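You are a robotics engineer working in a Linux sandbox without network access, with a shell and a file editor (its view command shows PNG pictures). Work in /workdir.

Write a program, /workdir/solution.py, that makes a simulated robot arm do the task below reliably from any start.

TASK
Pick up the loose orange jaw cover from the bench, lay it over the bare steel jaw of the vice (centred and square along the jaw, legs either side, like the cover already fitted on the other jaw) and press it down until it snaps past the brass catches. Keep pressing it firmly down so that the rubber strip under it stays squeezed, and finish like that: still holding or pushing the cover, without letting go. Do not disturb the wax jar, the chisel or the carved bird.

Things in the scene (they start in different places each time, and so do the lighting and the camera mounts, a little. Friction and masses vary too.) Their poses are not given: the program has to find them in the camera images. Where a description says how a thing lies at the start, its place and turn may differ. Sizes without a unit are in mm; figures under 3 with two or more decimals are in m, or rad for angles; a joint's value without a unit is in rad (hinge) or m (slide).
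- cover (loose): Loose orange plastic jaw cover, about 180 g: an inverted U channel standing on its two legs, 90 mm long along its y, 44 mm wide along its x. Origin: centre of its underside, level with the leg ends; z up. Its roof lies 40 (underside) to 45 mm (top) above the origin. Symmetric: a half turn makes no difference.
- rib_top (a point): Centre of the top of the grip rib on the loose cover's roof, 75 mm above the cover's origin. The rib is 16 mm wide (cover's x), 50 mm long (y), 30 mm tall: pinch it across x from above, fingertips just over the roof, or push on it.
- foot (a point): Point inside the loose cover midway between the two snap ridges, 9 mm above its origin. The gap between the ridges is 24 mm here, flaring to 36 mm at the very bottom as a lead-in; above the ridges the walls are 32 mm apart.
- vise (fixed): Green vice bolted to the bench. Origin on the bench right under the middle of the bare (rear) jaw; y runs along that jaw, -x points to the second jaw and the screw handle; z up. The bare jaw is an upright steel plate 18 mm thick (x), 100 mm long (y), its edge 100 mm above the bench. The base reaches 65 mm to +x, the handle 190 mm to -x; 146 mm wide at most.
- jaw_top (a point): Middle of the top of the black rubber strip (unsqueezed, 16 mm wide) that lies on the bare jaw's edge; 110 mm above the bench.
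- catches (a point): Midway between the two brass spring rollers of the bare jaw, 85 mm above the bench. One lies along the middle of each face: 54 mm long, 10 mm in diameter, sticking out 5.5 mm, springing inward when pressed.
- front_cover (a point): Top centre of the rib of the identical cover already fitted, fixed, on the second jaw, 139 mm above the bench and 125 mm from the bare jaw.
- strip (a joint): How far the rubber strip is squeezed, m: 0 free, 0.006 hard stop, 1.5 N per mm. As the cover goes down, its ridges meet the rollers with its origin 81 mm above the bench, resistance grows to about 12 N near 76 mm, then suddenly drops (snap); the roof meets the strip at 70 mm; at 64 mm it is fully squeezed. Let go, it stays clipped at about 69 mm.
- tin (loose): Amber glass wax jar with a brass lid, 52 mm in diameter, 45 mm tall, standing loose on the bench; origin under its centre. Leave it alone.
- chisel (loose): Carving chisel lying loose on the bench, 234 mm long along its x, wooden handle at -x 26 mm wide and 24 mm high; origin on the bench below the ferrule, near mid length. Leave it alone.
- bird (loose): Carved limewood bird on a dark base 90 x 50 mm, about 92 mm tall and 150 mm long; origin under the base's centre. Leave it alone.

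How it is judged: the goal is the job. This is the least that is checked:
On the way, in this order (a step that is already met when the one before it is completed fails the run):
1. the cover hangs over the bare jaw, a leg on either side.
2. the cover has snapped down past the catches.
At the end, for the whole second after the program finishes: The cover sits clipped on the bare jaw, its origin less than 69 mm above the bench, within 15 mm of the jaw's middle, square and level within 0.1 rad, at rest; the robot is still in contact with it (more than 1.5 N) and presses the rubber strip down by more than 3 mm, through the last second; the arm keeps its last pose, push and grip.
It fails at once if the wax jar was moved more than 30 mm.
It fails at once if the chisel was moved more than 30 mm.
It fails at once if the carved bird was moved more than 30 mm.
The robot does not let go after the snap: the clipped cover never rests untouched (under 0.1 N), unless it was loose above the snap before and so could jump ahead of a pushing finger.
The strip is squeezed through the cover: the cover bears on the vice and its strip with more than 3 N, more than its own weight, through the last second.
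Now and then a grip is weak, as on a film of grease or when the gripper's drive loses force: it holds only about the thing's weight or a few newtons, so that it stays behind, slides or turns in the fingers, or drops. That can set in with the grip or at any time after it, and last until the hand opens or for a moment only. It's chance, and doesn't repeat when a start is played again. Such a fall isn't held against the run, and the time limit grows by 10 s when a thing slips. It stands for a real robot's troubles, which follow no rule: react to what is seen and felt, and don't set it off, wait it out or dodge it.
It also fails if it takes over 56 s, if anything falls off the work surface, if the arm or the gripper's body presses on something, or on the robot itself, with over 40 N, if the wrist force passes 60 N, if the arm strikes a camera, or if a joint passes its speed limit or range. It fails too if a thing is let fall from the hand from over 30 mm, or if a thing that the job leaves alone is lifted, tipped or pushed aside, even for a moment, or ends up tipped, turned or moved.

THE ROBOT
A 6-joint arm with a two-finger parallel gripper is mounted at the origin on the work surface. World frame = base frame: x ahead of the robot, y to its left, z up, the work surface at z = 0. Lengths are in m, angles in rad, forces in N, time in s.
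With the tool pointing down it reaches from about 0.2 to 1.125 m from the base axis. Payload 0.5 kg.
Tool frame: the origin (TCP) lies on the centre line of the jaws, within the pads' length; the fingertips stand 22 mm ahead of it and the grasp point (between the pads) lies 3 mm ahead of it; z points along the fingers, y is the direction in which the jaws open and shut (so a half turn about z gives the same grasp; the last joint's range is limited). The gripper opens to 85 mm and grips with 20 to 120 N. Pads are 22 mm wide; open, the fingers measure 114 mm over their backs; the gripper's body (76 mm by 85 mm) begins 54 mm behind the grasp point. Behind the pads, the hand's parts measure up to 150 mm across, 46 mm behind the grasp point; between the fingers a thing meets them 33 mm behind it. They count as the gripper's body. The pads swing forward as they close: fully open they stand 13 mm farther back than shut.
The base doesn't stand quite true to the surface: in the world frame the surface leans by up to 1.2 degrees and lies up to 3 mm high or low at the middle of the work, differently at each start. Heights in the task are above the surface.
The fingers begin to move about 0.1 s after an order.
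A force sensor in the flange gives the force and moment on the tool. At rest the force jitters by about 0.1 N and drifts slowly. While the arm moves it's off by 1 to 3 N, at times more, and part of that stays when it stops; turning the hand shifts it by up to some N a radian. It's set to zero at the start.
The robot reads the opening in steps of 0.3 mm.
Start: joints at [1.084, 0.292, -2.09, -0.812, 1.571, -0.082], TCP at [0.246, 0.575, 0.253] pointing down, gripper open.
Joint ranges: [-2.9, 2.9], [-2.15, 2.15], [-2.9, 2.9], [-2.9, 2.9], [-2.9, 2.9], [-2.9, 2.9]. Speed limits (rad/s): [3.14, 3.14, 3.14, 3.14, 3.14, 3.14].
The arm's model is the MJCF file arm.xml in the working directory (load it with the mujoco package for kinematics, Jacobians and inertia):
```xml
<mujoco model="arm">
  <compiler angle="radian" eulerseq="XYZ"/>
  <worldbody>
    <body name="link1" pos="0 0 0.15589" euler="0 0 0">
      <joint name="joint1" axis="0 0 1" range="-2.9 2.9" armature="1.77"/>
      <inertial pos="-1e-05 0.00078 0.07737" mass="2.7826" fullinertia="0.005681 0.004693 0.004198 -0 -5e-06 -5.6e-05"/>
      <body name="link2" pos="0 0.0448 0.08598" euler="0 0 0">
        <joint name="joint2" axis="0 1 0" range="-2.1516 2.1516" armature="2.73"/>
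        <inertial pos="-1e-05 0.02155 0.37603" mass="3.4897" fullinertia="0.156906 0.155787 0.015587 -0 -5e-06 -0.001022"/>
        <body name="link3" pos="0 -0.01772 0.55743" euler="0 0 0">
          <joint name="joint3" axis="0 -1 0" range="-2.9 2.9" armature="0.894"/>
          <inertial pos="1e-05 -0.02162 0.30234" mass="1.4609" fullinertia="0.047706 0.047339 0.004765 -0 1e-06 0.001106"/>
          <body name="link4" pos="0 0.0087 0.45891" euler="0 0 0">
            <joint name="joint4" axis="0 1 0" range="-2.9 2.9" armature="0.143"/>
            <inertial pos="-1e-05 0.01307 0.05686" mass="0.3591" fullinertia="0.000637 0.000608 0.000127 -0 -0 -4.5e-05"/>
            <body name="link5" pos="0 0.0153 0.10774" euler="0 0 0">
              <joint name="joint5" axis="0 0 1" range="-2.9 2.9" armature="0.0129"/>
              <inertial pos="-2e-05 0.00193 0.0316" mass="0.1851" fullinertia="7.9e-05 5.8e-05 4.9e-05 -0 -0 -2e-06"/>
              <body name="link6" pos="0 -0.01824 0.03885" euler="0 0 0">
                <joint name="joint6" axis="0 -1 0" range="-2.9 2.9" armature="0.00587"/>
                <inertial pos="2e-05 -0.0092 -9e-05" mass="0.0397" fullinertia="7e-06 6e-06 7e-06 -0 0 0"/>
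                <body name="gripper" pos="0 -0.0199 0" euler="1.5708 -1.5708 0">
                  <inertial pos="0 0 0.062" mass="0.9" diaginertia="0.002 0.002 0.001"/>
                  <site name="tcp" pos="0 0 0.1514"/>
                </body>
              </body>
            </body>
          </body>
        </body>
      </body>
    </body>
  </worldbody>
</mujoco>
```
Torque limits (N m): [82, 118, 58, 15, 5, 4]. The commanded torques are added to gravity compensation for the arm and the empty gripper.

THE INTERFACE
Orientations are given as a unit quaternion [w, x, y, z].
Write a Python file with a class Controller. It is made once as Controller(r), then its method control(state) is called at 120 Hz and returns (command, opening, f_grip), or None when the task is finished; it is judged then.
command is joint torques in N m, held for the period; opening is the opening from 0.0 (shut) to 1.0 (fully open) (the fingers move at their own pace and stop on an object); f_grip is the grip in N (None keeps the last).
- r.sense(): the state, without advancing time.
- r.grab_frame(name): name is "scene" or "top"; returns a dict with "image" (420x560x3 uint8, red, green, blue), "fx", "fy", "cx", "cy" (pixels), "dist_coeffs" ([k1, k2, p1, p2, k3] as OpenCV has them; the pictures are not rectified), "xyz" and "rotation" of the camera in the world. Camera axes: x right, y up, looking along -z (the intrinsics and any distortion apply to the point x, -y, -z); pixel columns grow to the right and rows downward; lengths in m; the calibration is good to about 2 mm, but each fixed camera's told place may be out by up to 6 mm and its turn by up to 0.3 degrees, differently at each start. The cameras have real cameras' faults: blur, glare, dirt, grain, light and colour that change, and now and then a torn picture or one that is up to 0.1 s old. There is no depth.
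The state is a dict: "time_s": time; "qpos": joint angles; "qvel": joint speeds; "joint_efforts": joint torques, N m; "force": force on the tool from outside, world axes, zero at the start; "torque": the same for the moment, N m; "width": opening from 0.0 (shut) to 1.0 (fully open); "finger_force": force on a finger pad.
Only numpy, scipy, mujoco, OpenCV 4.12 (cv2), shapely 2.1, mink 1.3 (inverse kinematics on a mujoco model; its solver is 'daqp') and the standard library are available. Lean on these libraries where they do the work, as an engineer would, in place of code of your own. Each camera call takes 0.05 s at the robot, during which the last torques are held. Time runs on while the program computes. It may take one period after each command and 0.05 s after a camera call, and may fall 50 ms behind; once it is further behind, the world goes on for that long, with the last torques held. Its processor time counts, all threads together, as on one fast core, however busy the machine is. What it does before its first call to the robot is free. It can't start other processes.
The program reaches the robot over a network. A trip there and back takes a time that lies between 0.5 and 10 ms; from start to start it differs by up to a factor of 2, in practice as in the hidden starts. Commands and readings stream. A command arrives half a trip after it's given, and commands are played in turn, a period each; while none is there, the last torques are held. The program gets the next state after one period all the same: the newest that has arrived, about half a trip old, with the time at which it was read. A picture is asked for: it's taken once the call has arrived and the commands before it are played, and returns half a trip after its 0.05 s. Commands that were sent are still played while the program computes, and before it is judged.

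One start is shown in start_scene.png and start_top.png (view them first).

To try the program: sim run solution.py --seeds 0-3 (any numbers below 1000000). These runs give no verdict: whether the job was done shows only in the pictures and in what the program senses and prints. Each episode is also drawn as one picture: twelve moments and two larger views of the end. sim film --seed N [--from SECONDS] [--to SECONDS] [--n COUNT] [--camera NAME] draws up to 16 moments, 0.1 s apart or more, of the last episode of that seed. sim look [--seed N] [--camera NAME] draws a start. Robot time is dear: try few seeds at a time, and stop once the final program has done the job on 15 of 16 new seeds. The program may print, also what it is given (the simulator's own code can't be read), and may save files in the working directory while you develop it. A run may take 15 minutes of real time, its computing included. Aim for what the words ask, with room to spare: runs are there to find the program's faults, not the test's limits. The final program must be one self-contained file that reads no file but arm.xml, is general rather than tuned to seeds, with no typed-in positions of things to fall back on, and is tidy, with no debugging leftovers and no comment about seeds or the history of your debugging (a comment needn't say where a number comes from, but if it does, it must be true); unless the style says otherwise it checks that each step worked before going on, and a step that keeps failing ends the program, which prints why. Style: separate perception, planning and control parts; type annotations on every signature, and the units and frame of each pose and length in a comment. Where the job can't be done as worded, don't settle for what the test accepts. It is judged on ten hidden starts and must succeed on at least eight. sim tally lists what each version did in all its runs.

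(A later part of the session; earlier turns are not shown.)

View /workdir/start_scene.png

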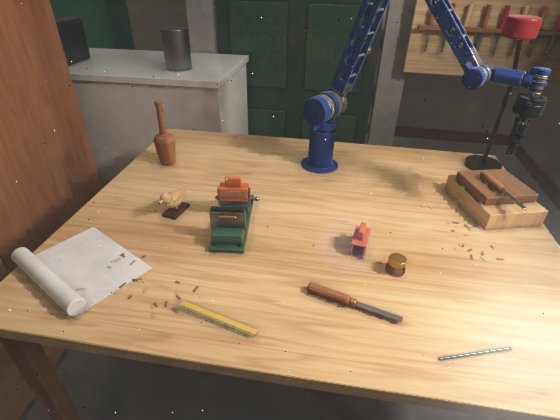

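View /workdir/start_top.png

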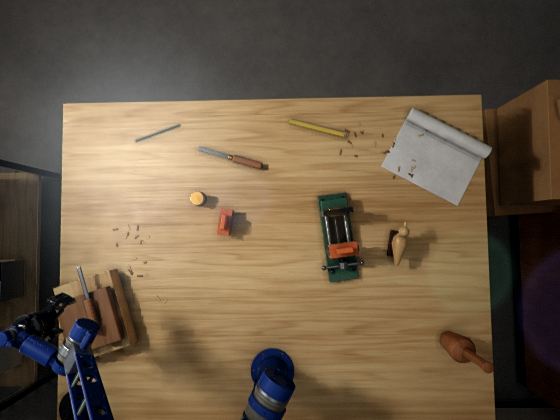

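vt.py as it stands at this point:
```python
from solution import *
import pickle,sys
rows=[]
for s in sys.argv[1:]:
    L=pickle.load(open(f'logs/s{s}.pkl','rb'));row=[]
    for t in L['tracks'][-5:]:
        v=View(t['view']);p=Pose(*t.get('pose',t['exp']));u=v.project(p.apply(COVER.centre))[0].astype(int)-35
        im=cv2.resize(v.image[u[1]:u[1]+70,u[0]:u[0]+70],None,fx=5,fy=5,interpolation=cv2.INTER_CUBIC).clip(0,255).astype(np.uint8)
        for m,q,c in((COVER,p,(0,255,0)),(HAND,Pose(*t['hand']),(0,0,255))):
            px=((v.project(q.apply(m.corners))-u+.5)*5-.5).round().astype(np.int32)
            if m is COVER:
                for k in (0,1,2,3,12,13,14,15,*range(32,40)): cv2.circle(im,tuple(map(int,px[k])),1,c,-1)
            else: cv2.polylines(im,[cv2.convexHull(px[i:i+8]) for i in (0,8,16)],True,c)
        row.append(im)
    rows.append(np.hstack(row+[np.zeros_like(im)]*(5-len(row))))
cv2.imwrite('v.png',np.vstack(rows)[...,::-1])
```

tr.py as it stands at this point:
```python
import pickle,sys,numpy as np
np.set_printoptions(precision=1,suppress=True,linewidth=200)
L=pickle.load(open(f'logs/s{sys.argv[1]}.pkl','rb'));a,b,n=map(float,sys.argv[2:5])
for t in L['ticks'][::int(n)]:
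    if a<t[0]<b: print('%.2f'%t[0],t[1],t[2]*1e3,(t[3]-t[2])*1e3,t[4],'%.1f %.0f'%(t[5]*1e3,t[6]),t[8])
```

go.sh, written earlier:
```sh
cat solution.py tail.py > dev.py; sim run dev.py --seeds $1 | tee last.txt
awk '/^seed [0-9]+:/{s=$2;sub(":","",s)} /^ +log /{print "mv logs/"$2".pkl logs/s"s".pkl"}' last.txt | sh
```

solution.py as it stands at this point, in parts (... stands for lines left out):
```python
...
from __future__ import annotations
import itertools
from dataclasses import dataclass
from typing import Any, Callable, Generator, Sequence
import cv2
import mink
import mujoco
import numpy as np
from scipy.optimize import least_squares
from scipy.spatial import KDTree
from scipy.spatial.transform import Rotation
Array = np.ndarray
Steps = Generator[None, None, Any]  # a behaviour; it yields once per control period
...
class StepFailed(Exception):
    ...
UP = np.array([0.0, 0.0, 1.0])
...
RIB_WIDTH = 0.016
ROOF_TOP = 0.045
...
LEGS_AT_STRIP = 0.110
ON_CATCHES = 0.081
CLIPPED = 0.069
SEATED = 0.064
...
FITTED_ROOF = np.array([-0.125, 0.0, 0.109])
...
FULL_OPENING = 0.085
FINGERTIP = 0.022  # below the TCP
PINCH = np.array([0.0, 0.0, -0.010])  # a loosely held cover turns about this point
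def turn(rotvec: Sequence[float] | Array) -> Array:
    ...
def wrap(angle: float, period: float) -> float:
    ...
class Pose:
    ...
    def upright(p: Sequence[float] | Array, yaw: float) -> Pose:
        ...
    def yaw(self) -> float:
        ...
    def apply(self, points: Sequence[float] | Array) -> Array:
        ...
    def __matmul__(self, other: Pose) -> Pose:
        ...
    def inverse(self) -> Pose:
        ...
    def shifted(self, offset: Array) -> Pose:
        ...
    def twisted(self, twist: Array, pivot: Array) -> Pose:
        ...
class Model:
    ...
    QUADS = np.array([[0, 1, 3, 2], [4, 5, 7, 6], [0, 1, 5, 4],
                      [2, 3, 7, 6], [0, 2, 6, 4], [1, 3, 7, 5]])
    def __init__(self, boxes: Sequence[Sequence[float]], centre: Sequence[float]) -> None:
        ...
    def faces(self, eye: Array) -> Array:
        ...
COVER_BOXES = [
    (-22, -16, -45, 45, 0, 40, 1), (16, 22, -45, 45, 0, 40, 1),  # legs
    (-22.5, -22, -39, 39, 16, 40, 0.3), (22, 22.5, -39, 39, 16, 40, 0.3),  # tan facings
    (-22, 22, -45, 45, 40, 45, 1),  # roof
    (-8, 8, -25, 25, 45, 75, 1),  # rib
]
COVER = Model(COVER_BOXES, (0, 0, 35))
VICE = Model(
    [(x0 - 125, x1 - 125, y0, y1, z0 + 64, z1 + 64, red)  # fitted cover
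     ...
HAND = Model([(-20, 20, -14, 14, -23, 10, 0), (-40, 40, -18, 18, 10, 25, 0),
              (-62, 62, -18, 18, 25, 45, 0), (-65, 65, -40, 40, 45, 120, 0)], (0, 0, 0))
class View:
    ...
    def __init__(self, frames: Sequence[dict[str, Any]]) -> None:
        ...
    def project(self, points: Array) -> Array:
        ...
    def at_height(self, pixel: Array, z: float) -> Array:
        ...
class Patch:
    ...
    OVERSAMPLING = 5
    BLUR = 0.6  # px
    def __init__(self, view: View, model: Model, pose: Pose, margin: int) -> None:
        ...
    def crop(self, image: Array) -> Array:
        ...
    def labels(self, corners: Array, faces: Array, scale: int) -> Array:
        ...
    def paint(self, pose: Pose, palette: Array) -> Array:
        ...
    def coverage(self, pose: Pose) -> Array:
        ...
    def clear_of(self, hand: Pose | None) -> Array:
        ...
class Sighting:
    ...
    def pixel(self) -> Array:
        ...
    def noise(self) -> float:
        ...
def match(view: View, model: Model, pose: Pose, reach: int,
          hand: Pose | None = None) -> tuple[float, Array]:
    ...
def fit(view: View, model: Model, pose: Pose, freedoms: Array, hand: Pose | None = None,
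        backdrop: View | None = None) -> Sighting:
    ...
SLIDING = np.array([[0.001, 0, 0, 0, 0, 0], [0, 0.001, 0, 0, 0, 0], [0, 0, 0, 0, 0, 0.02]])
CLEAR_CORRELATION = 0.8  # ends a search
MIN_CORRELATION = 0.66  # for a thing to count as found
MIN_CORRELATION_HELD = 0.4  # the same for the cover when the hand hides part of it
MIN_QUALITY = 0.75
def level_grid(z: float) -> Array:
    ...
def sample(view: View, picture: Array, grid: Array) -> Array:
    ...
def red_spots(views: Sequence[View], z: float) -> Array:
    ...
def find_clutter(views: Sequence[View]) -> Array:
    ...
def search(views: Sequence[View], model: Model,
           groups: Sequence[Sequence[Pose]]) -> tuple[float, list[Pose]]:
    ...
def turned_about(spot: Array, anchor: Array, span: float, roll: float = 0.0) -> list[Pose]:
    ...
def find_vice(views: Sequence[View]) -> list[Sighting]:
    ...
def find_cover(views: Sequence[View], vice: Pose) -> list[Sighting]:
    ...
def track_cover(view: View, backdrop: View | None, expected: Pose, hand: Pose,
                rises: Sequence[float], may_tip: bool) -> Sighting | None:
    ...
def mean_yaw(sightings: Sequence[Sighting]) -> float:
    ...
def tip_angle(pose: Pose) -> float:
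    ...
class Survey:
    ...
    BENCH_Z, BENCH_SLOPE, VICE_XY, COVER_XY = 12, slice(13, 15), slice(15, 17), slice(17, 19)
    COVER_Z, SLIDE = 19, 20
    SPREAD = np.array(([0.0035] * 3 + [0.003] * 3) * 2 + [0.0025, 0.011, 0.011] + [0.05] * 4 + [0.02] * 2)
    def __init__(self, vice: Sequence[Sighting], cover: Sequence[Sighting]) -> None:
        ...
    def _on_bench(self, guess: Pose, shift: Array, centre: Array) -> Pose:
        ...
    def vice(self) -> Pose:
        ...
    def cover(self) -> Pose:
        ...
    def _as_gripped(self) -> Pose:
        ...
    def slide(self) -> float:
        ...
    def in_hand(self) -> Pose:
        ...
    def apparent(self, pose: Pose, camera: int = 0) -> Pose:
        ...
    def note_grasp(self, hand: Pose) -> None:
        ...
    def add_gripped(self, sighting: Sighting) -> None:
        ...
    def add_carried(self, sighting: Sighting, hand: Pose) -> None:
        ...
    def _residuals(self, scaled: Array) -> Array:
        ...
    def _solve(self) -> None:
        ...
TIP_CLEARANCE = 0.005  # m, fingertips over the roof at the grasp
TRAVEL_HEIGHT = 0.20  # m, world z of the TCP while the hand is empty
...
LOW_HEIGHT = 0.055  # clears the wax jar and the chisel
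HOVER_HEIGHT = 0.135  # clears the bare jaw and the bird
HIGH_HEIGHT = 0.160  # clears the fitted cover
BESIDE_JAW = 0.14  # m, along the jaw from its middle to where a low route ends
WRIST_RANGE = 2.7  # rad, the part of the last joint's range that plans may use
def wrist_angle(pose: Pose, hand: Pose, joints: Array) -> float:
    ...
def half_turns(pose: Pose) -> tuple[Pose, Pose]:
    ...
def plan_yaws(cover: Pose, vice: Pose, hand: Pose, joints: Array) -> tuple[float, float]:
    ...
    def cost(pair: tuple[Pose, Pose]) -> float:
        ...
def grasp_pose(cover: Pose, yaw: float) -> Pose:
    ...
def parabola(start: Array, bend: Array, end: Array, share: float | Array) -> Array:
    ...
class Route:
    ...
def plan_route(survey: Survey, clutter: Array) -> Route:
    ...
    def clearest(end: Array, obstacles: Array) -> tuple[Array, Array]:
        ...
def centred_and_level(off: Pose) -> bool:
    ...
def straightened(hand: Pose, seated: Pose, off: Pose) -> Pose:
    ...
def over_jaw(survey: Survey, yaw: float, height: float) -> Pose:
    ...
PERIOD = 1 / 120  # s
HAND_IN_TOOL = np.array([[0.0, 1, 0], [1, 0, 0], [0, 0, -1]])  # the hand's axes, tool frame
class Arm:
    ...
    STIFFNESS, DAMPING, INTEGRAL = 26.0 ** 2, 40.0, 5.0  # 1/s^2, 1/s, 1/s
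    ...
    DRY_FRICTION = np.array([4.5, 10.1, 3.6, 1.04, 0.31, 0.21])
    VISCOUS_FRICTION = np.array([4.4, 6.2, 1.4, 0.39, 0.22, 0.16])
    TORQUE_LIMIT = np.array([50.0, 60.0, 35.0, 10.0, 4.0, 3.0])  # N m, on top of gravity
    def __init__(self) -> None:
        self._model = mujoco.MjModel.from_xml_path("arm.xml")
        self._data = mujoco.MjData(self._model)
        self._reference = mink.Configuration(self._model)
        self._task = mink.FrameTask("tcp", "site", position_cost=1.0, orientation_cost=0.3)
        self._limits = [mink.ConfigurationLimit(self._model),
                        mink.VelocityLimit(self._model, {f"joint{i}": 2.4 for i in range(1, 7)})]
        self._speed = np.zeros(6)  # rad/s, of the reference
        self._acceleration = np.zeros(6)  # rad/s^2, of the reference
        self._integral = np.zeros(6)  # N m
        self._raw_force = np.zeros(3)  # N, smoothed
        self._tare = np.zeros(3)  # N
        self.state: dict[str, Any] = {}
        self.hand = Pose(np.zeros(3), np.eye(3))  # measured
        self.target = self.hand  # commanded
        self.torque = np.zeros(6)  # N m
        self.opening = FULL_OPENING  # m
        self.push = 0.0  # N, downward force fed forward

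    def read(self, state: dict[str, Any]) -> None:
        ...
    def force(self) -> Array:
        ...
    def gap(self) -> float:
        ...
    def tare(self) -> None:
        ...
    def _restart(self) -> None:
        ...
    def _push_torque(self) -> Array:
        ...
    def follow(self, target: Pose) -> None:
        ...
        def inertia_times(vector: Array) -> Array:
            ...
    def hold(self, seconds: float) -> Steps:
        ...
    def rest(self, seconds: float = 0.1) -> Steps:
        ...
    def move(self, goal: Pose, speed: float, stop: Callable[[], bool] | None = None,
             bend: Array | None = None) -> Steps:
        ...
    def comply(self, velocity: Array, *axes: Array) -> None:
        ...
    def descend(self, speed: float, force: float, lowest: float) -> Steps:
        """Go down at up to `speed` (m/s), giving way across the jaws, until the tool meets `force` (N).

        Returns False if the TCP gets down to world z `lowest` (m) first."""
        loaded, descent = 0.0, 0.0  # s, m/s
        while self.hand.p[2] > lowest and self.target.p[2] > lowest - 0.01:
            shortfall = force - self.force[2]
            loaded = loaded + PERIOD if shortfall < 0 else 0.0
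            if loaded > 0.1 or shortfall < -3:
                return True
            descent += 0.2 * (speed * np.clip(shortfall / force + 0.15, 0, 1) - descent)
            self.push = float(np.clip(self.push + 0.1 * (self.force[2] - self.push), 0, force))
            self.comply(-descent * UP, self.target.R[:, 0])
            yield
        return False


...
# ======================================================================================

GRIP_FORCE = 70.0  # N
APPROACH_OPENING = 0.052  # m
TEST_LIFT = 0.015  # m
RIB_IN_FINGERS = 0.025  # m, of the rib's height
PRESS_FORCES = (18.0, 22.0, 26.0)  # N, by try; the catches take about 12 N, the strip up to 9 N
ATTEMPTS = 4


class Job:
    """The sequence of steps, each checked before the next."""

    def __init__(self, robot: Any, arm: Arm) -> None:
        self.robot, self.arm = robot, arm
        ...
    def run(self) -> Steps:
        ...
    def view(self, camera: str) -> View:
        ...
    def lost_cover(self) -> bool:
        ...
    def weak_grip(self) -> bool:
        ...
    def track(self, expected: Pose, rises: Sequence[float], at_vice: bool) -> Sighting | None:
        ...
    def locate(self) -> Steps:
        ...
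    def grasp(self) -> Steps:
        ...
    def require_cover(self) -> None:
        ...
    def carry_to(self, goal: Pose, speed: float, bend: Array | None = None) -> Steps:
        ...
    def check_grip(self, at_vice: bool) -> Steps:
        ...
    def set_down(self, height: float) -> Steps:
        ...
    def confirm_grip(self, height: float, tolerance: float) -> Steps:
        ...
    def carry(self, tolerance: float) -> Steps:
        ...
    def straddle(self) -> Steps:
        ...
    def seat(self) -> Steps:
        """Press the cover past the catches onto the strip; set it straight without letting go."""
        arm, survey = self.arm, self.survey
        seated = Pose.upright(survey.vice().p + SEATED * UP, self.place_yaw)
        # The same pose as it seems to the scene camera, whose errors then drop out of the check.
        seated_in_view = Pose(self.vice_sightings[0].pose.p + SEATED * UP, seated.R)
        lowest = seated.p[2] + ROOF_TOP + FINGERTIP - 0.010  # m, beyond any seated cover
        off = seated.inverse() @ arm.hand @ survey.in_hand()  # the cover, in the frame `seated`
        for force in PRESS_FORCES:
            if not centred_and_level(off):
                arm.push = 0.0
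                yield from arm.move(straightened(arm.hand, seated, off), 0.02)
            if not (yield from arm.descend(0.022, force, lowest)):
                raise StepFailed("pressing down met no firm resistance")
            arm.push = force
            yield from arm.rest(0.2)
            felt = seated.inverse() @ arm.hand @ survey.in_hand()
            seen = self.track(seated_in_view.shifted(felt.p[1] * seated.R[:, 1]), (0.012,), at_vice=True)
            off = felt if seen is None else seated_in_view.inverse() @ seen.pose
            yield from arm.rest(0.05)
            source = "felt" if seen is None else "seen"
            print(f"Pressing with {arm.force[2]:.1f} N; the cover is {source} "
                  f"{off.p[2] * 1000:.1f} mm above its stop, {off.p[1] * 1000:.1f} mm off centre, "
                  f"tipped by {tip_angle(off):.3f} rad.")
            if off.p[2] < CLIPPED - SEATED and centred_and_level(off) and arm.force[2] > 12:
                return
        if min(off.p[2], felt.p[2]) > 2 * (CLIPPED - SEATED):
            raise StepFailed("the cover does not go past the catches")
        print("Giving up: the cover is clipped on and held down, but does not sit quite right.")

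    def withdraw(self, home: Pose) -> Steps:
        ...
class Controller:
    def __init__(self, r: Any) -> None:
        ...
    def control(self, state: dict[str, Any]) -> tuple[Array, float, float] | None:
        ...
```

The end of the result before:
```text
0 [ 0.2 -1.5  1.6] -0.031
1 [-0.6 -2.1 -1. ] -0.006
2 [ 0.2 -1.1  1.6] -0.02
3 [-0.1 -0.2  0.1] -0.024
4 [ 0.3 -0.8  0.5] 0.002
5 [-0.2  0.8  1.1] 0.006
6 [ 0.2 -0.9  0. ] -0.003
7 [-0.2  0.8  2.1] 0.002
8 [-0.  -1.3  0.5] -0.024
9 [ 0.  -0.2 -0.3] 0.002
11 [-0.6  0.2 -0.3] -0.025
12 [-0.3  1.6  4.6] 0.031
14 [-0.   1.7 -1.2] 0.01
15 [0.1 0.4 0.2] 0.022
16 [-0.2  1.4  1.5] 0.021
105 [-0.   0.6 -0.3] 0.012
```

```bash
cd /workdir; sim run solution.py --seeds 200-207 | grep -v "printed:"
```

```text
seed 200: ran (17.12 s, 1.75 s of it while the program computed)
  peaks (forces smoothed over 0.04 s; joint_speed as a share of its limit): {'wrist_N': 25.08, 'joint_speed': 0.37}
    Pressing with 23.0 N; the cover is seen -0.9 mm above its stop, 0.3 mm off centre, tipped by -0.006 rad.
seed 201: ran (16.07 s, 1.35 s of it while the program computed)
  peaks (forces smoothed over 0.04 s; joint_speed as a share of its limit): {'wrist_N': 23.08, 'joint_speed': 0.55}
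    Pressing with 23.7 N; the cover is seen 1.7 mm above its stop, -0.2 mm off centre, tipped by 0.015 rad.
seed 202: ran (16.77 s, 1.87 s of it while the program computed)
  peaks (forces smoothed over 0.04 s; joint_speed as a share of its limit): {'wrist_N': 22.1, 'joint_speed': 0.47}
    Pressing with 23.1 N; the cover is seen -2.1 mm above its stop, -0.1 mm off centre, tipped by -0.014 rad.
seed 203: ran (18.3 s, 1.9 s of it while the program computed)
  peaks (forces smoothed over 0.04 s; joint_speed as a share of its limit): {'wrist_N': 28.27, 'joint_speed': 0.42}
    Pressing with 24.2 N; the cover is seen 6.3 mm above its stop, 2.8 mm off centre, tipped by 0.016 rad.
    Pressing with 24.6 N; the cover is seen 6.3 mm above its stop, 3.1 mm off centre, tipped by 0.024 rad.
    Pressing with 29.3 N; the cover is seen 5.9 mm above its stop, 3.2 mm off centre, tipped by 0.026 rad.
    Giving up: the cover is clipped on and held down, but does not sit quite right.
seed 204: ran (16.37 s, 1.68 s of it while the program computed)
  peaks (forces smoothed over 0.04 s; joint_speed as a share of its limit): {'wrist_N': 22.62, 'joint_speed': 0.39}
    Pressing with 23.7 N; the cover is seen 0.3 mm above its stop, -0.2 mm off centre, tipped by -0.003 rad.
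seed 205: ran (17.67 s, 2.32 s of it while the program computed)
  peaks (forces smoothed over 0.04 s; joint_speed as a share of its limit): {'wrist_N': 23.34, 'joint_speed': 0.33}
    Pressing with 24.5 N; the cover is seen 0.3 mm above its stop, 0.0 mm off centre, tipped by 0.004 rad.
seed 206: ran (17.47 s, 1.7 s of it while the program computed)
  peaks (forces smoothed over 0.04 s; joint_speed as a share of its limit): {'wrist_N': 23.26, 'joint_speed': 0.28}
    Pressing with 24.4 N; the cover is seen 0.3 mm above its stop, 0.5 mm off centre, tipped by -0.001 rad.
seed 207: ran (16.31 s, 2.23 s of it while the program computed)
  peaks (forces smoothed over 0.04 s; joint_speed as a share of its limit): {'wrist_N': 22.5, 'joint_speed': 0.52}
    Pressing with 23.3 N; the cover is seen 0.5 mm above its stop, 0.2 mm off centre, tipped by 0.006 rad.
seed 200 drawn, picture: /workdir/pics/film_63_200.png
seed 201 drawn, picture: /workdir/pics/film_63_201.png
seed 202 drawn, picture: /workdir/pics/film_63_202.png
seed 203 drawn, picture: /workdir/pics/film_63_203.png
seed 204 drawn, picture: /workdir/pics/film_63_204.png
seed 205 drawn, picture: /workdir/pics/film_63_205.png
seed 206 drawn, picture: /workdir/pics/film_63_206.png
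seed 207 drawn, picture: /workdir/pics/film_63_207.png
8 run
```

```bash
cd /workdir; sh go.sh 203 | cut -c1-200; python vt.py 203; python tr.py 203 11 15.6 8 | grep seat
python - <<'E'
from solution import *
import pickle
L=pickle.load(open('logs/s203.pkl','rb'));V=[View(L['views'][i]) for i in(0,1)];r=[]
for s in find_vice(V):
    print(s.pose.p,s.pose.yaw,s.quality)
    u=s.pixel.astype(int)-58;im=cv2.resize(s.view.image[u[1]:u[1]+116,u[0]:u[0]+116],None,fx=6,fy=6,interpolation=cv2.INTER_CUBIC).clip(0,255).astype(np.uint8)
    for p in ((s.view.project(s.pose.apply(VICE.corners))-u+.5)*6-.5).round().astype(int)[[*range(32,56),*range(72,88)]]: cv2.circle(im,tuple(map(int,p)),2,(0,255,255),-1)
    r.append(im)
a=cv2.imread('v.png');b=np.hstack(r)[...,::-1];cv2.imwrite('v.png',np.vstack([a,np.pad(b,((0,0),(0,a.shape[1]-b.shape[1]),(0,0)))]))
E
```

View /workdir/v.png

```text
seed 203: ran (16.19 s, 0.78 s of it while the program computed)
  peaks (forces smoothed over 0.04 s; joint_speed as a share of its limit): {'wrist_N': 23.02, 'joint_speed': 0.42}
  printed:
    0.8 locate vice [647.9 -86.1   1.4] -9 chi 5.4 cover [535.6 353.4  -3. ] 68 F [-0.1 -0.   0.1] gap 85.0 ff 0
       track [0.4 1.1 0.3] tip 0.002 q 0.90 ncc 0.63
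    5.4 grasp vice [647.6 -87.    1.4] -9 chi 5.6 inhand [  0.   -0.  -72.2] slide 0.0 in vice [-179.7  417.5   -4.3] F [0.3 0.5 2.6] gap 14.6 ff 71
       track [0.  0.  0.5] tip 0.002 q 0.93 ncc 0.56
    6.3 check_grip vice [647.6 -87.    1.4] -9 chi 5.6 inhand [  0.   -0.  -71.7] slide -0.5 in vice [-179.9  417.3   10.7] F [-0.4 -0.4 -2. ] gap 14.6 ff 70
       track [-0.   0.9  1.8] tip 0.001 q 0.91 ncc 0.69
    9.8 check_grip vice [647.8 -87.6   0.8] -9 chi 6.4 inhand [  0.    0.1 -71.2] slide -1.0 in vice [ -0.2 141.6  56.2] F [ 1.5 -0.5 -1.9] gap 14.6 ff 70
    11.0 carry vice [647.8 -87.6   0.8] -9 chi 6.4 inhand [  0.    0.1 -71.2] slide -1.0 in vice [ -0.1   0.2 135.5] F [ 1.6 -0.  -1.7] gap 14.6 ff 70
       track [-0.4  1.1  1. ] tip 0.014 q 0.94 ncc 0.64
    11.5 check_grip vice [647.6 -88.    0.1] -9 chi 8.3 inhand [  0.   -0.3 -71.1] slide -1.0 in vice [  0.1   1.1 136.3] F [ 1.7  0.1 -1.7] gap 14.6 ff 70
    13.0 straddle vice [647.6 -88.    0.1] -9 chi 8.3 inhand [  0.   -0.3 -71.1] slide -1.0 in vice [-0.   0.1 91. ] F [-0.3 -0.5  0.4] gap 14.6 ff 70
       track [-0.1 -0.8  4.2] tip 0.021 q 0.96 ncc 0.57
    Pressing with 23.9 N; the cover is seen 4.2 mm above its stop, 1.0 mm off centre, tipped by 0.021 rad.
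    14.9 seat vice [647.6 -88.    0.1] -9 chi 8.3 inhand [  0.   -0.3 -71.1] slide -1.0 in vice [-0.2 -0.1 66.9] F [-3.8  0.7 23.9] gap 14.6 ff 73
    log 511249
seed 203 drawn, picture: /workdir/pics/film_64_203.png
1 run
13.06 seat [647.4 -88.3 161.8] [ 0.1 -0.1  0.2] [ 0.  -0.7 -0.6] 14.6 70 [-5.   9.1 -1.4 -1.4 -0.  -0.3]
13.12 seat [647.8 -88.4 161.4] [-0.3  0.  -0.5] [-0.3 -0.7  0.9] 14.6 70 [-4.4 10.8 -3.  -1.2  0.  -0.2]
13.19 seat [647.5 -88.5 159.6] [ 0.   0.1 -0.1] [-0.3 -0.5  0.2] 14.6 70 [-4.3  9.3 -2.5 -1.3 -0.  -0.1]
13.26 seat [647.5 -88.5 158.1] [ 0.   0.1 -0.1] [-0.7 -0.4  1.1] 14.6 70 [-4.2  9.9 -2.7 -1.4  0.  -0.1]
13.32 seat [646.6 -88.3 156.3] [ 0.8 -0.1  0.2] [-3.1  0.2  3.9] 14.6 70 [-4.4 12.  -1.9 -1.8  0.  -0.1]
13.39 seat [646.4 -88.2 155. ] [ 0.8 -0.1  0.2] [-3.3  0.4  6. ] 14.6 71 [-4.6 13.3 -3.4 -1.2  0.  -0.1]
13.46 seat [646.8 -88.3 154.2] [ 0.3 -0.  -0.2] [-3.   0.4  9. ] 14.6 71 [-4.5 15.2 -4.3 -0.7  0.  -0.1]
13.53 seat [646.9 -88.3 153.4] [ 0.   0.  -0.3] [-3.2  0.4 11.6] 14.6 71 [-4.8 15.9 -5.  -0.3  0.  -0.2]
13.59 seat [646.5 -88.3 152. ] [ 0.3 -0.   0.2] [-2.3 -0.1  9.8] 14.6 71 [-4.6 15.2 -4.3 -0.5  0.  -0.1]
13.66 seat [646.1 -88.2 150.2] [ 0.7 -0.1  1.1] [-0.8 -0.4  4.7] 14.6 70 [-4.6 10.6 -3.5 -1.3  0.  -0.1]
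13.72 seat [645.9 -88.1 148.5] [ 1.  -0.2  1.5] [ 0.2 -0.2 -0.9] 14.6 70 [-4.4  6.8 -1.5 -1.8  0.  -0.1]
13.79 seat [646.  -88.1 147.4] [ 0.9 -0.1  1.1] [-0.6 -0.1 -4.6] 14.6 69 [-4.5  5.8 -0.4 -2.3  0.  -0.1]
13.86 seat [646.  -88.1 146.4] [ 0.9 -0.2  0.7] [-1.1 -0.3 -6.2] 14.6 69 [-4.8  5.6 -0.  -2.5  0.  -0.1]
13.93 seat [646.1 -88.2 145.5] [ 0.7 -0.1  0.2] [-2.5  0.1 -2.3] 14.6 70 [-4.7  9.2 -0.8 -2.1  0.  -0.1]
13.99 seat [646.7 -88.3 144.7] [ 0.1  0.  -0.5] [-2.1  0.2 -1.3] 14.6 70 [-4.8  9.3 -1.7 -1.8 -0.  -0.2]
14.06 seat [647.1 -88.4 143.6] [-0.3  0.1 -0.9] [-2.8 -0.1  0.7] 14.6 70 [-4.8 10.3 -1.8 -1.7  0.  -0.1]
14.12 seat [647.1 -88.4 142.3] [-0.4  0.1 -1. ] [-3.  -0.3  3.3] 14.6 70 [-4.9 11.9 -2.5 -1.4  0.  -0.2]
14.19 seat [647.1 -88.4 140.9] [-0.6  0.1 -1. ] [-2.9 -0.2  5.2] 14.6 70 [-4.9 12.7 -3.4 -1.   0.  -0.2]
14.26 seat [647.  -88.4 139.5] [-0.6  0.2 -0.9] [-2.8 -0.   7. ] 14.6 71 [-4.6 14.2 -4.2 -0.6  0.  -0.2]
14.32 seat [647.  -88.4 138.3] [-0.7  0.2 -0.8] [-2.8 -0.2  9.3] 14.6 72 [-4.7 14.7 -5.2 -0.2  0.  -0.2]
14.39 seat [647.  -88.4 138.2] [-1.   0.2 -1.4] [-4.  -0.1 18.3] 14.6 73 [-4.4 23.  -7.6  2.   0.  -0.2]
14.46 seat [647.  -88.4 138.1] [-1.1  0.3 -1.5] [-3.5  0.8 23.1] 14.6 73 [ 0.  11.7 -6.7  2.7  0.  -0. ]
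14.53 seat [647.  -88.4 138.1] [-1.1  0.3 -1.5] [-3.7  0.8 23.9] 14.6 73 [ 0.  11.7 -6.7  2.7  0.  -0. ]
14.59 seat [647.  -88.4 138.1] [-1.1  0.3 -1.5] [-3.9  0.7 23.8] 14.6 73 [ 0.  11.7 -6.7  2.7  0.  -0. ]
14.87 seat [647.  -88.4 138.1] [-0.  0.  0.] [-3.8  0.8 23.8] 14.6 73 [ 0.  11.7 -6.7  2.7  0.  -0. ]
[ 6.50631444e-01 -9.16040579e-02  5.55111512e-17] -0.16307003219261854 0.9427193735251095
[ 6.43314630e-01 -8.03861677e-02  5.55111512e-17] -0.15718912896538928 0.9787663326665249
```

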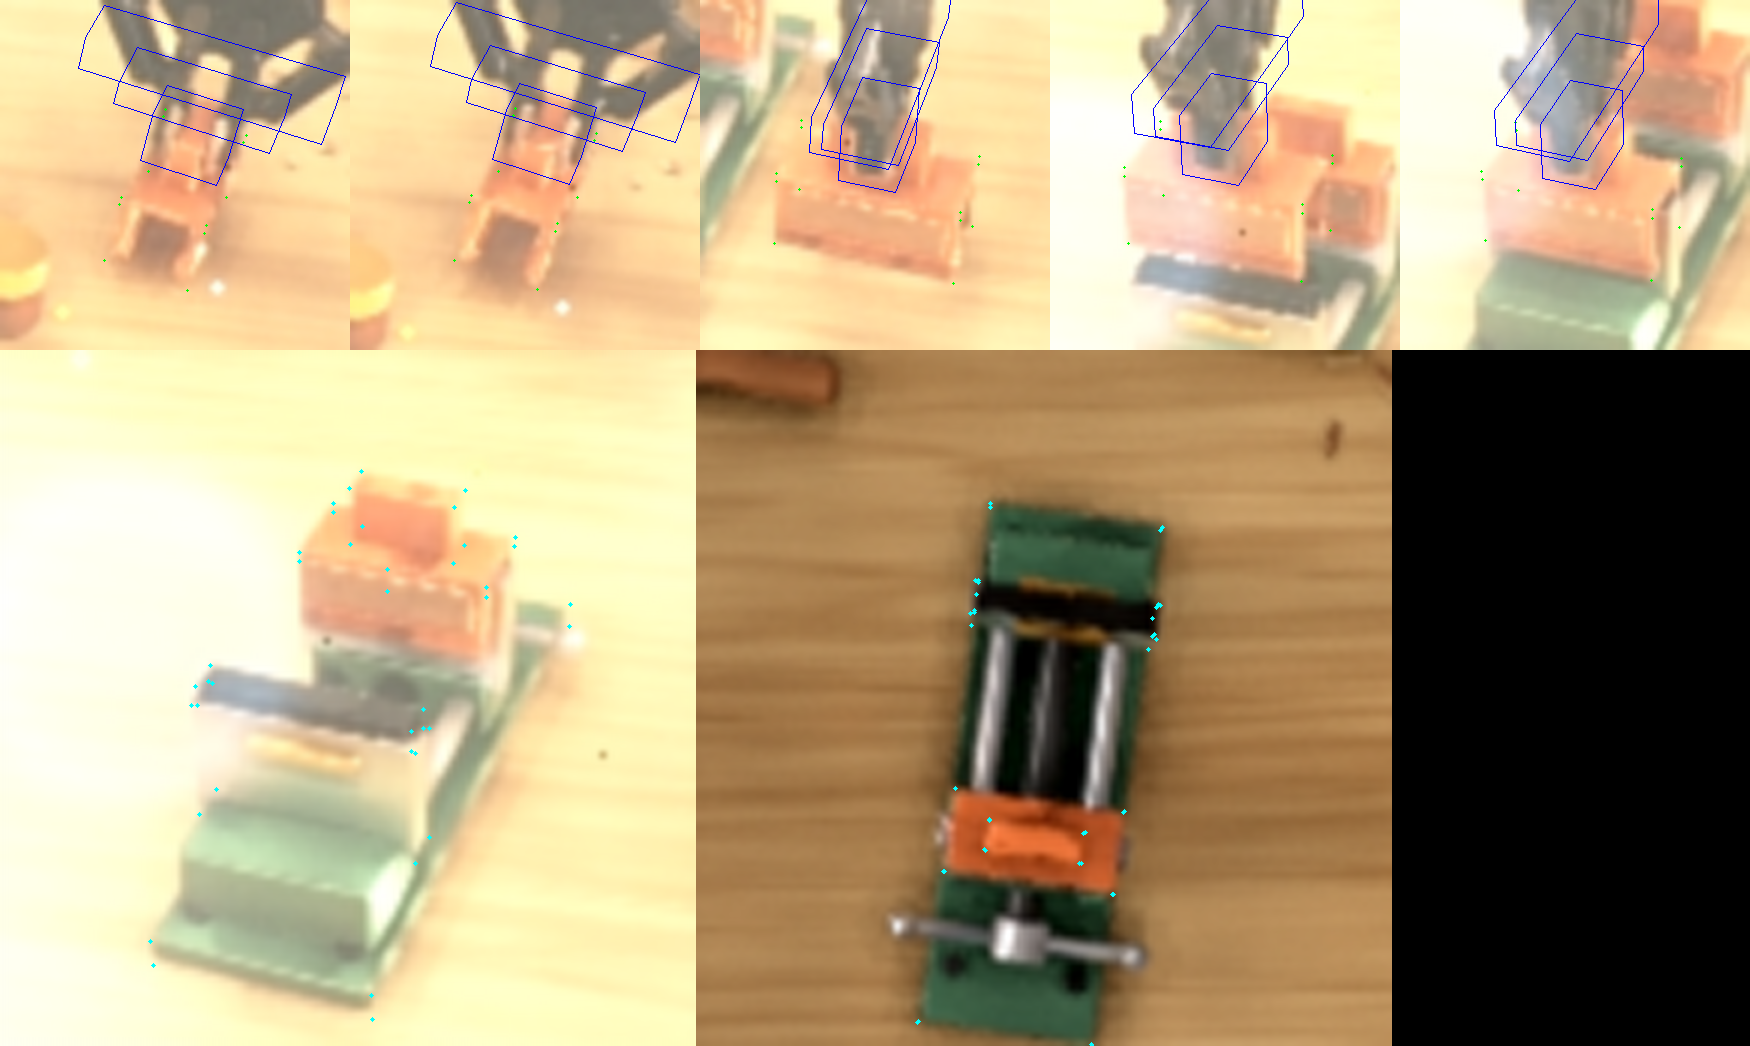

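```bash
cd /workdir; python - <<'E'
s=open('solution.py').read()
def rep(a,b):
    global s
    assert s.count(a)==1,a
    s=s.replace(a,b)
rep("""        self.push = 0.0  # N, downward force fed forward
""","""        self.push = 0.0  # N, downward force fed forward
        self.force_drop = 0.0  # N, the largest fall in resistance during the last descent
""")
rep("""        loaded, descent = 0.0, 0.0  # s, m/s
        while self.hand.p[2] > lowest and self.target.p[2] > lowest - 0.01:
""","""        loaded, descent, peak = 0.0, 0.0, 0.0  # s, m/s, N
        self.force_drop = 0.0
        while self.hand.p[2] > lowest and self.target.p[2] > lowest - 0.01:
            peak = max(peak, self.force[2])
            self.force_drop = max(self.force_drop, peak - self.force[2])
""")
rep("""        for force in PRESS_FORCES:
""","""        snapped = False
        for force in PRESS_FORCES:
""")
rep("""            arm.push = force
""","""            snapped = snapped or arm.force_drop > SNAP_DROP
            arm.push = force
""")
rep("""            print(f"Pressing with {arm.force[2]:.1f} N; the cover is {source} "
""","""            print(f"{'Snap' if snapped else 'No snap'} felt. "
                  f"Pressing with {arm.force[2]:.1f} N; the cover is {source} "
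""")
rep("""            if off.p[2] < CLIPPED - SEATED and centred_and_level(off) and arm.force[2] > 12:
                return
        if min(off.p[2], felt.p[2]) > 2 * (CLIPPED - SEATED):
""","""            # Glare blurs the height, so after a felt snap the picture need only not contradict it.
            down = off.p[2] < (UNSNAPPED_GAP if snapped else CLIPPED - SEATED)
            if down and centred_and_level(off) and arm.force[2] > 12:
                return
        if min(off.p[2], felt.p[2]) > UNSNAPPED_GAP:
""")
rep("ATTEMPTS = 4\n","""SNAP_DROP = 8.0  # N, a fall in resistance that counts as the snap
UNSNAPPED_GAP = 0.010  # m; a cover further than this above its stop has not snapped
ATTEMPTS = 4
""")
open('solution.py','w').write(s)
E
sim run solution.py --seeds 300-307 | grep -v -e "printed:" -e drawn
```

```text
seed 300: ran (18.1 s, 3.08 s of it while the program computed)
  peaks (forces smoothed over 0.04 s; joint_speed as a share of its limit): {'wrist_N': 20.48, 'joint_speed': 0.34}
    Snap felt. Pressing with 22.4 N; the cover is seen 0.6 mm above its stop, -0.1 mm off centre, tipped by 0.007 rad.
seed 301: ran (27.57 s, 2.58 s of it while the program computed)
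  peaks (forces smoothed over 0.04 s; joint_speed as a share of its limit): {'wrist_N': 22.19, 'joint_speed': 0.38}
    Attempt 1 failed: the grip proved weak.
    Snap felt. Pressing with 22.9 N; the cover is seen -0.6 mm above its stop, -1.1 mm off centre, tipped by 0.027 rad.
seed 302: ran (15.27 s, 0.98 s of it while the program computed)
  peaks (forces smoothed over 0.04 s; joint_speed as a share of its limit): {'wrist_N': 21.66, 'joint_speed': 0.63}
    Snap felt. Pressing with 23.1 N; the cover is seen 1.1 mm above its stop, -2.5 mm off centre, tipped by 0.009 rad.
seed 303: ran (15.12 s, 1.63 s of it while the program computed)
  peaks (forces smoothed over 0.04 s; joint_speed as a share of its limit): {'wrist_N': 23.71, 'joint_speed': 0.39}
    Snap felt. Pressing with 25.0 N; the cover is seen 1.0 mm above its stop, 0.4 mm off centre, tipped by 0.023 rad.
seed 304: ran (15.88 s, 1.1 s of it while the program computed)
  peaks (forces smoothed over 0.04 s; joint_speed as a share of its limit): {'wrist_N': 24.07, 'joint_speed': 0.42}
    Snap felt. Pressing with 24.4 N; the cover is seen -0.7 mm above its stop, 1.5 mm off centre, tipped by 0.002 rad.
seed 305: ran (16.44 s, 1.59 s of it while the program computed)
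  peaks (forces smoothed over 0.04 s; joint_speed as a share of its limit): {'wrist_N': 23.67, 'joint_speed': 0.45}
    Snap felt. Pressing with 22.7 N; the cover is seen 0.2 mm above its stop, 0.1 mm off centre, tipped by -0.015 rad.
seed 306: ran (16.26 s, 1.57 s of it while the program computed)
  peaks (forces smoothed over 0.04 s; joint_speed as a share of its limit): {'wrist_N': 22.89, 'joint_speed': 0.54}
    Snap felt. Pressing with 23.8 N; the cover is seen -0.3 mm above its stop, -1.4 mm off centre, tipped by -0.019 rad.
seed 307: ran (15.82 s, 1.27 s of it while the program computed)
  peaks (forces smoothed over 0.04 s; joint_speed as a share of its limit): {'wrist_N': 24.27, 'joint_speed': 0.57}
    Snap felt. Pressing with 24.8 N; the cover is seen -2.5 mm above its stop, 1.3 mm off centre, tipped by 0.033 rad.
8 run
```

```bash
cd /workdir; sim run solution.py --seeds 308-315 | grep -v -e "printed:" -e drawn; sim tally | tail -8
python - <<'E'
import cv2,glob,numpy as np
r=[]
for s in range(300,316):
    im=cv2.imread(sorted(glob.glob(f'pics/film_*_{s}.png'))[-1]);c=im[800:1040,760:1100].copy();cv2.putText(c,str(s),(5,20),0,.6,(0,255,255),2);r.append(cv2.resize(c,None,fx=1.4,fy=1.4,interpolation=cv2.INTER_CUBIC))
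cv2.imwrite('v.png',np.vstack([np.hstack(r[i:i+4]) for i in range(0,16,4)]))
E
```

View /workdir/v.png

```text
seed 308: ran (15.72 s, 1.21 s of it while the program computed)
  peaks (forces smoothed over 0.04 s; joint_speed as a share of its limit): {'wrist_N': 23.8, 'joint_speed': 0.36}
    Snap felt. Pressing with 24.4 N; the cover is seen 0.4 mm above its stop, -0.0 mm off centre, tipped by 0.011 rad.
seed 309: ran (17.06 s, 1.3 s of it while the program computed)
  peaks (forces smoothed over 0.04 s; joint_speed as a share of its limit): {'wrist_N': 23.58, 'joint_speed': 0.62}
    Snap felt. Pressing with 22.0 N; the cover is seen -1.1 mm above its stop, 1.0 mm off centre, tipped by 0.022 rad.
seed 310: ran (16.03 s, 1.36 s of it while the program computed)
  peaks (forces smoothed over 0.04 s; joint_speed as a share of its limit): {'wrist_N': 21.88, 'joint_speed': 0.51}
    Snap felt. Pressing with 23.3 N; the cover is seen 0.1 mm above its stop, 1.1 mm off centre, tipped by -0.005 rad.
seed 311: ran (16.57 s, 1.68 s of it while the program computed)
  peaks (forces smoothed over 0.04 s; joint_speed as a share of its limit): {'wrist_N': 21.08, 'joint_speed': 0.36}
    Snap felt. Pressing with 22.3 N; the cover is seen 0.2 mm above its stop, -0.6 mm off centre, tipped by 0.000 rad.
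seed 312: ran (17.16 s, 1.94 s of it while the program computed)
  peaks (forces smoothed over 0.04 s; joint_speed as a share of its limit): {'wrist_N': 21.05, 'joint_speed': 0.36}
    Snap felt. Pressing with 22.2 N; the cover is seen 1.7 mm above its stop, 1.5 mm off centre, tipped by 0.039 rad.
seed 313: ran (17.2 s, 2.0 s of it while the program computed)
  peaks (forces smoothed over 0.04 s; joint_speed as a share of its limit): {'wrist_N': 22.74, 'joint_speed': 0.59}
    Snap felt. Pressing with 23.9 N; the cover is seen 0.3 mm above its stop, -0.1 mm off centre, tipped by -0.014 rad.
seed 314: ran (16.12 s, 1.98 s of it while the program computed)
  peaks (forces smoothed over 0.04 s; joint_speed as a share of its limit): {'wrist_N': 20.86, 'joint_speed': 0.53}
    Snap felt. Pressing with 22.3 N; the cover is seen 2.2 mm above its stop, 0.4 mm off centre, tipped by 0.005 rad.
seed 315: ran (17.52 s, 1.83 s of it while the program computed)
  peaks (forces smoothed over 0.04 s; joint_speed as a share of its limit): {'wrist_N': 20.2, 'joint_speed': 0.28}
    Snap felt. Pressing with 22.1 N; the cover is seen -0.3 mm above its stop, 2.3 mm off centre, tipped by 0.044 rad.
8 run
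version 13, dev.py: 1 runs, on seeds 14; peak wrist force 23 N, highest fall 0 mm, largest shift of a thing to be left alone 0 mm
version 14, dev.py: 1 runs, on seeds 13; peak wrist force 6 N, highest fall 33 mm, largest shift of a thing to be left alone 0 mm
version 15, dev.py: 1 runs, on seeds 16; peak wrist force 23 N, highest fall 0 mm, largest shift of a thing to be left alone 0 mm
version 16, solution.py: 8 runs, on seeds 100-107; peak wrist force 28 N, highest fall 0 mm, largest shift of a thing to be left alone 0 mm
version 17, dev.py: 1 runs, on seeds 105; peak wrist force 28 N, highest fall 0 mm, largest shift of a thing to be left alone 0 mm
version 18, solution.py: 8 runs, on seeds 200-207; peak wrist force 28 N, highest fall 0 mm, largest shift of a thing to be left alone 0 mm
version 19, dev.py: 1 runs, on seeds 203; peak wrist force 23 N, highest fall 0 mm, largest shift of a thing to be left alone 0 mm
version 20, solution.py as it stands: 16 runs, on seeds 300-315; peak wrist force 24 N, highest fall 0 mm, largest shift of a thing to be left alone 0 mm
```

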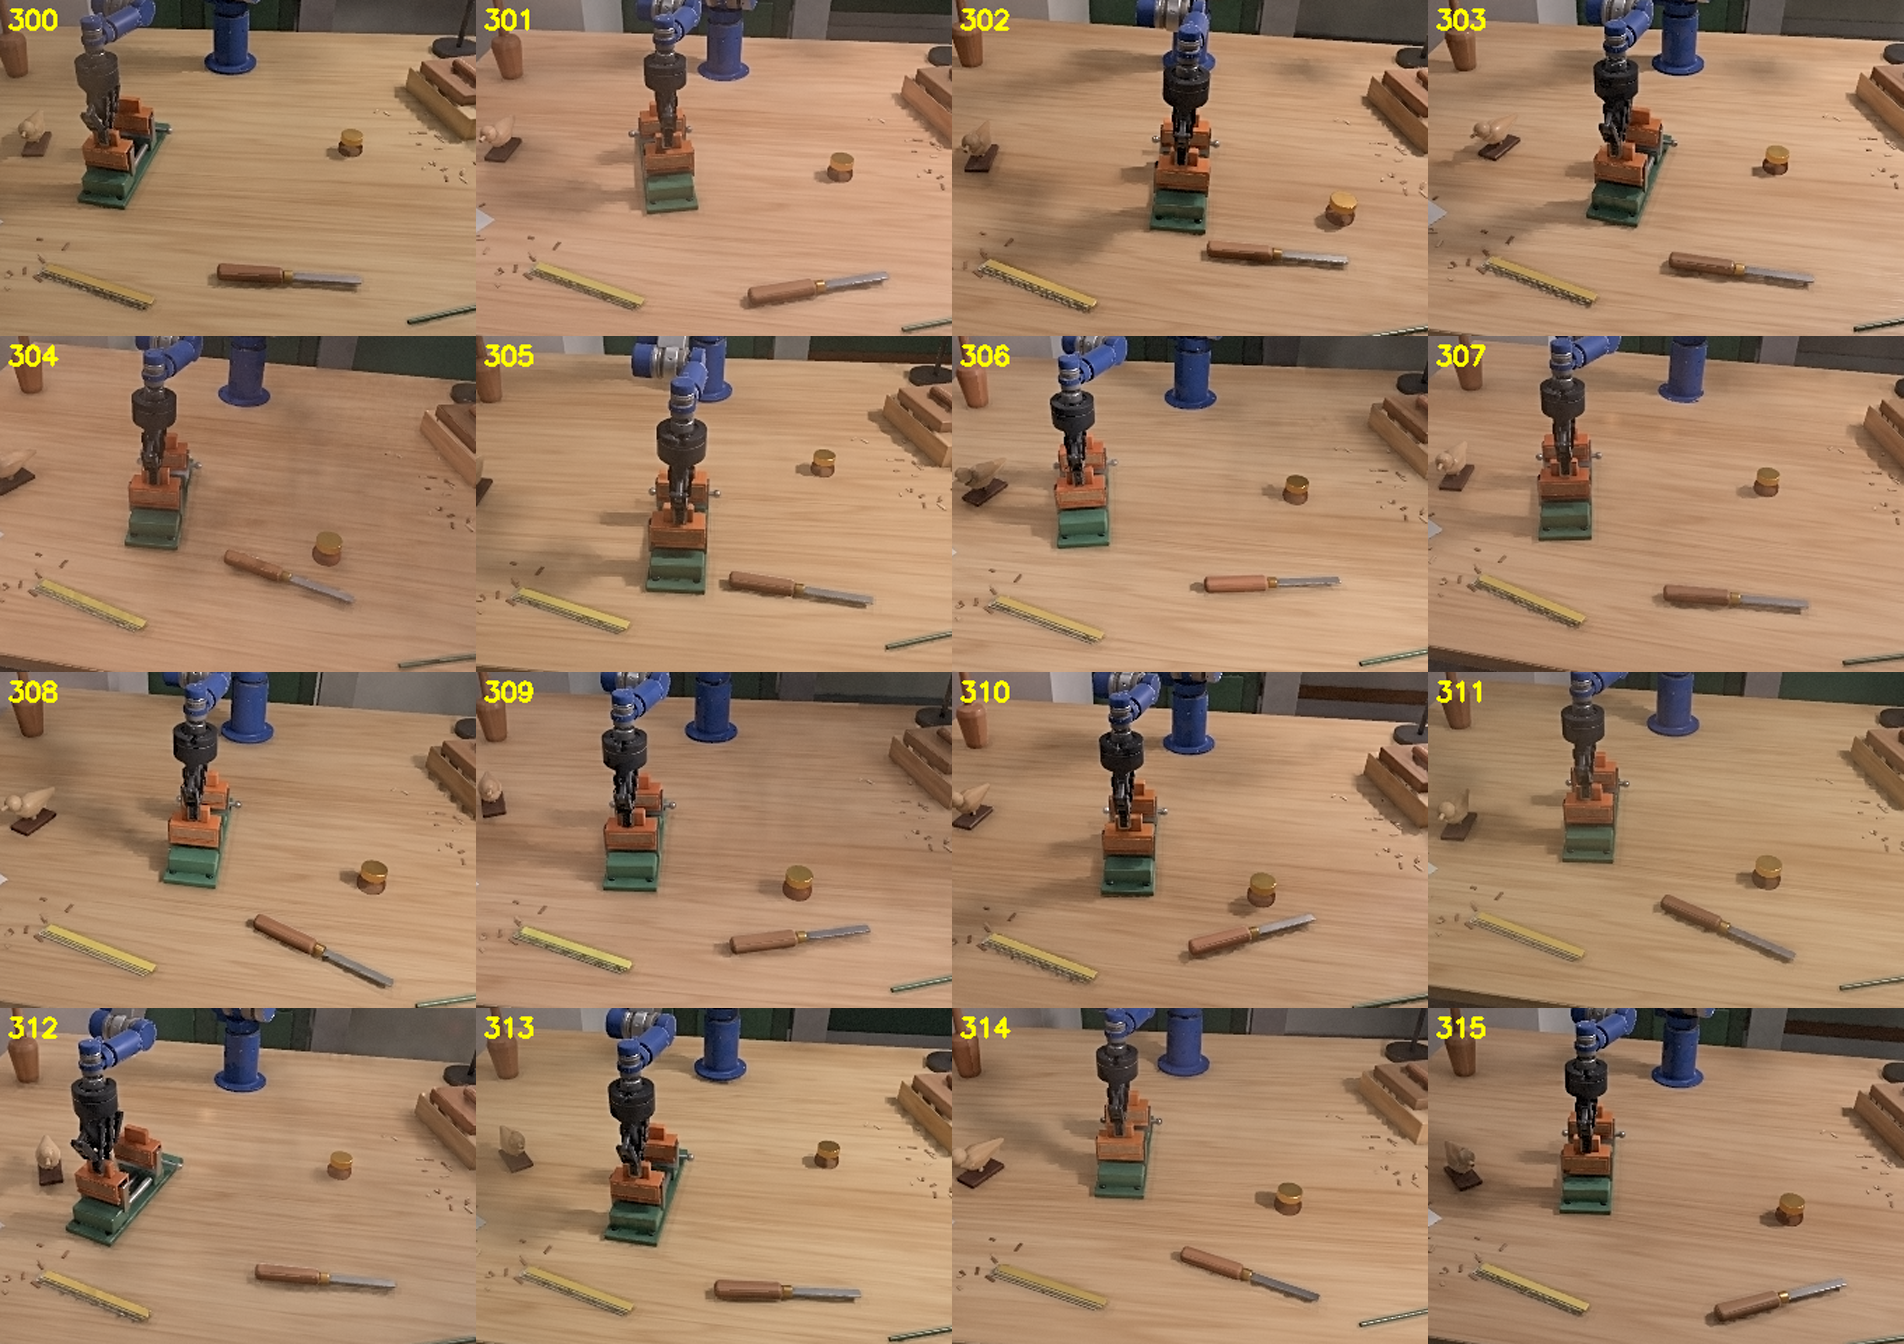

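```bash
cd /workdir; python - <<'E'
import ast
s=open('solution.py').read();t=ast.parse(s)
print('unannotated:',[n.name for n in ast.walk(t) if isinstance(n,ast.FunctionDef) and (n.returns is None or any(a.annotation is None and a.arg!='self' for a in n.args.args))])
names=[x.id for n in t.body if isinstance(n,ast.Assign) for x in n.targets if isinstance(x,ast.Name)]
print('unused:',[n for n in names if s.count(n)<2], len(s.splitlines()),'lines')
E
grep -n -i -e seed -e pickle -e "open(" -e debug solution.py; mkdir -p dev && mv a.py cap.py dyn.py dev.py drop.py loc.py per.py t*.py v*.py v.png go.sh o1 o2 o7 keys.txt last.txt data logs dev/; ls; sim tally | tail -1
```

```text
unannotated: []
unused: [] 1054 lines
arm.xml
dev
pics
solution.py
start_scene.png
start_top.png
version 20, solution.py as it stands: 16 runs, on seeds 300-315; peak wrist force 24 N, highest fall 0 mm, largest shift of a thing to be left alone 0 mm
```

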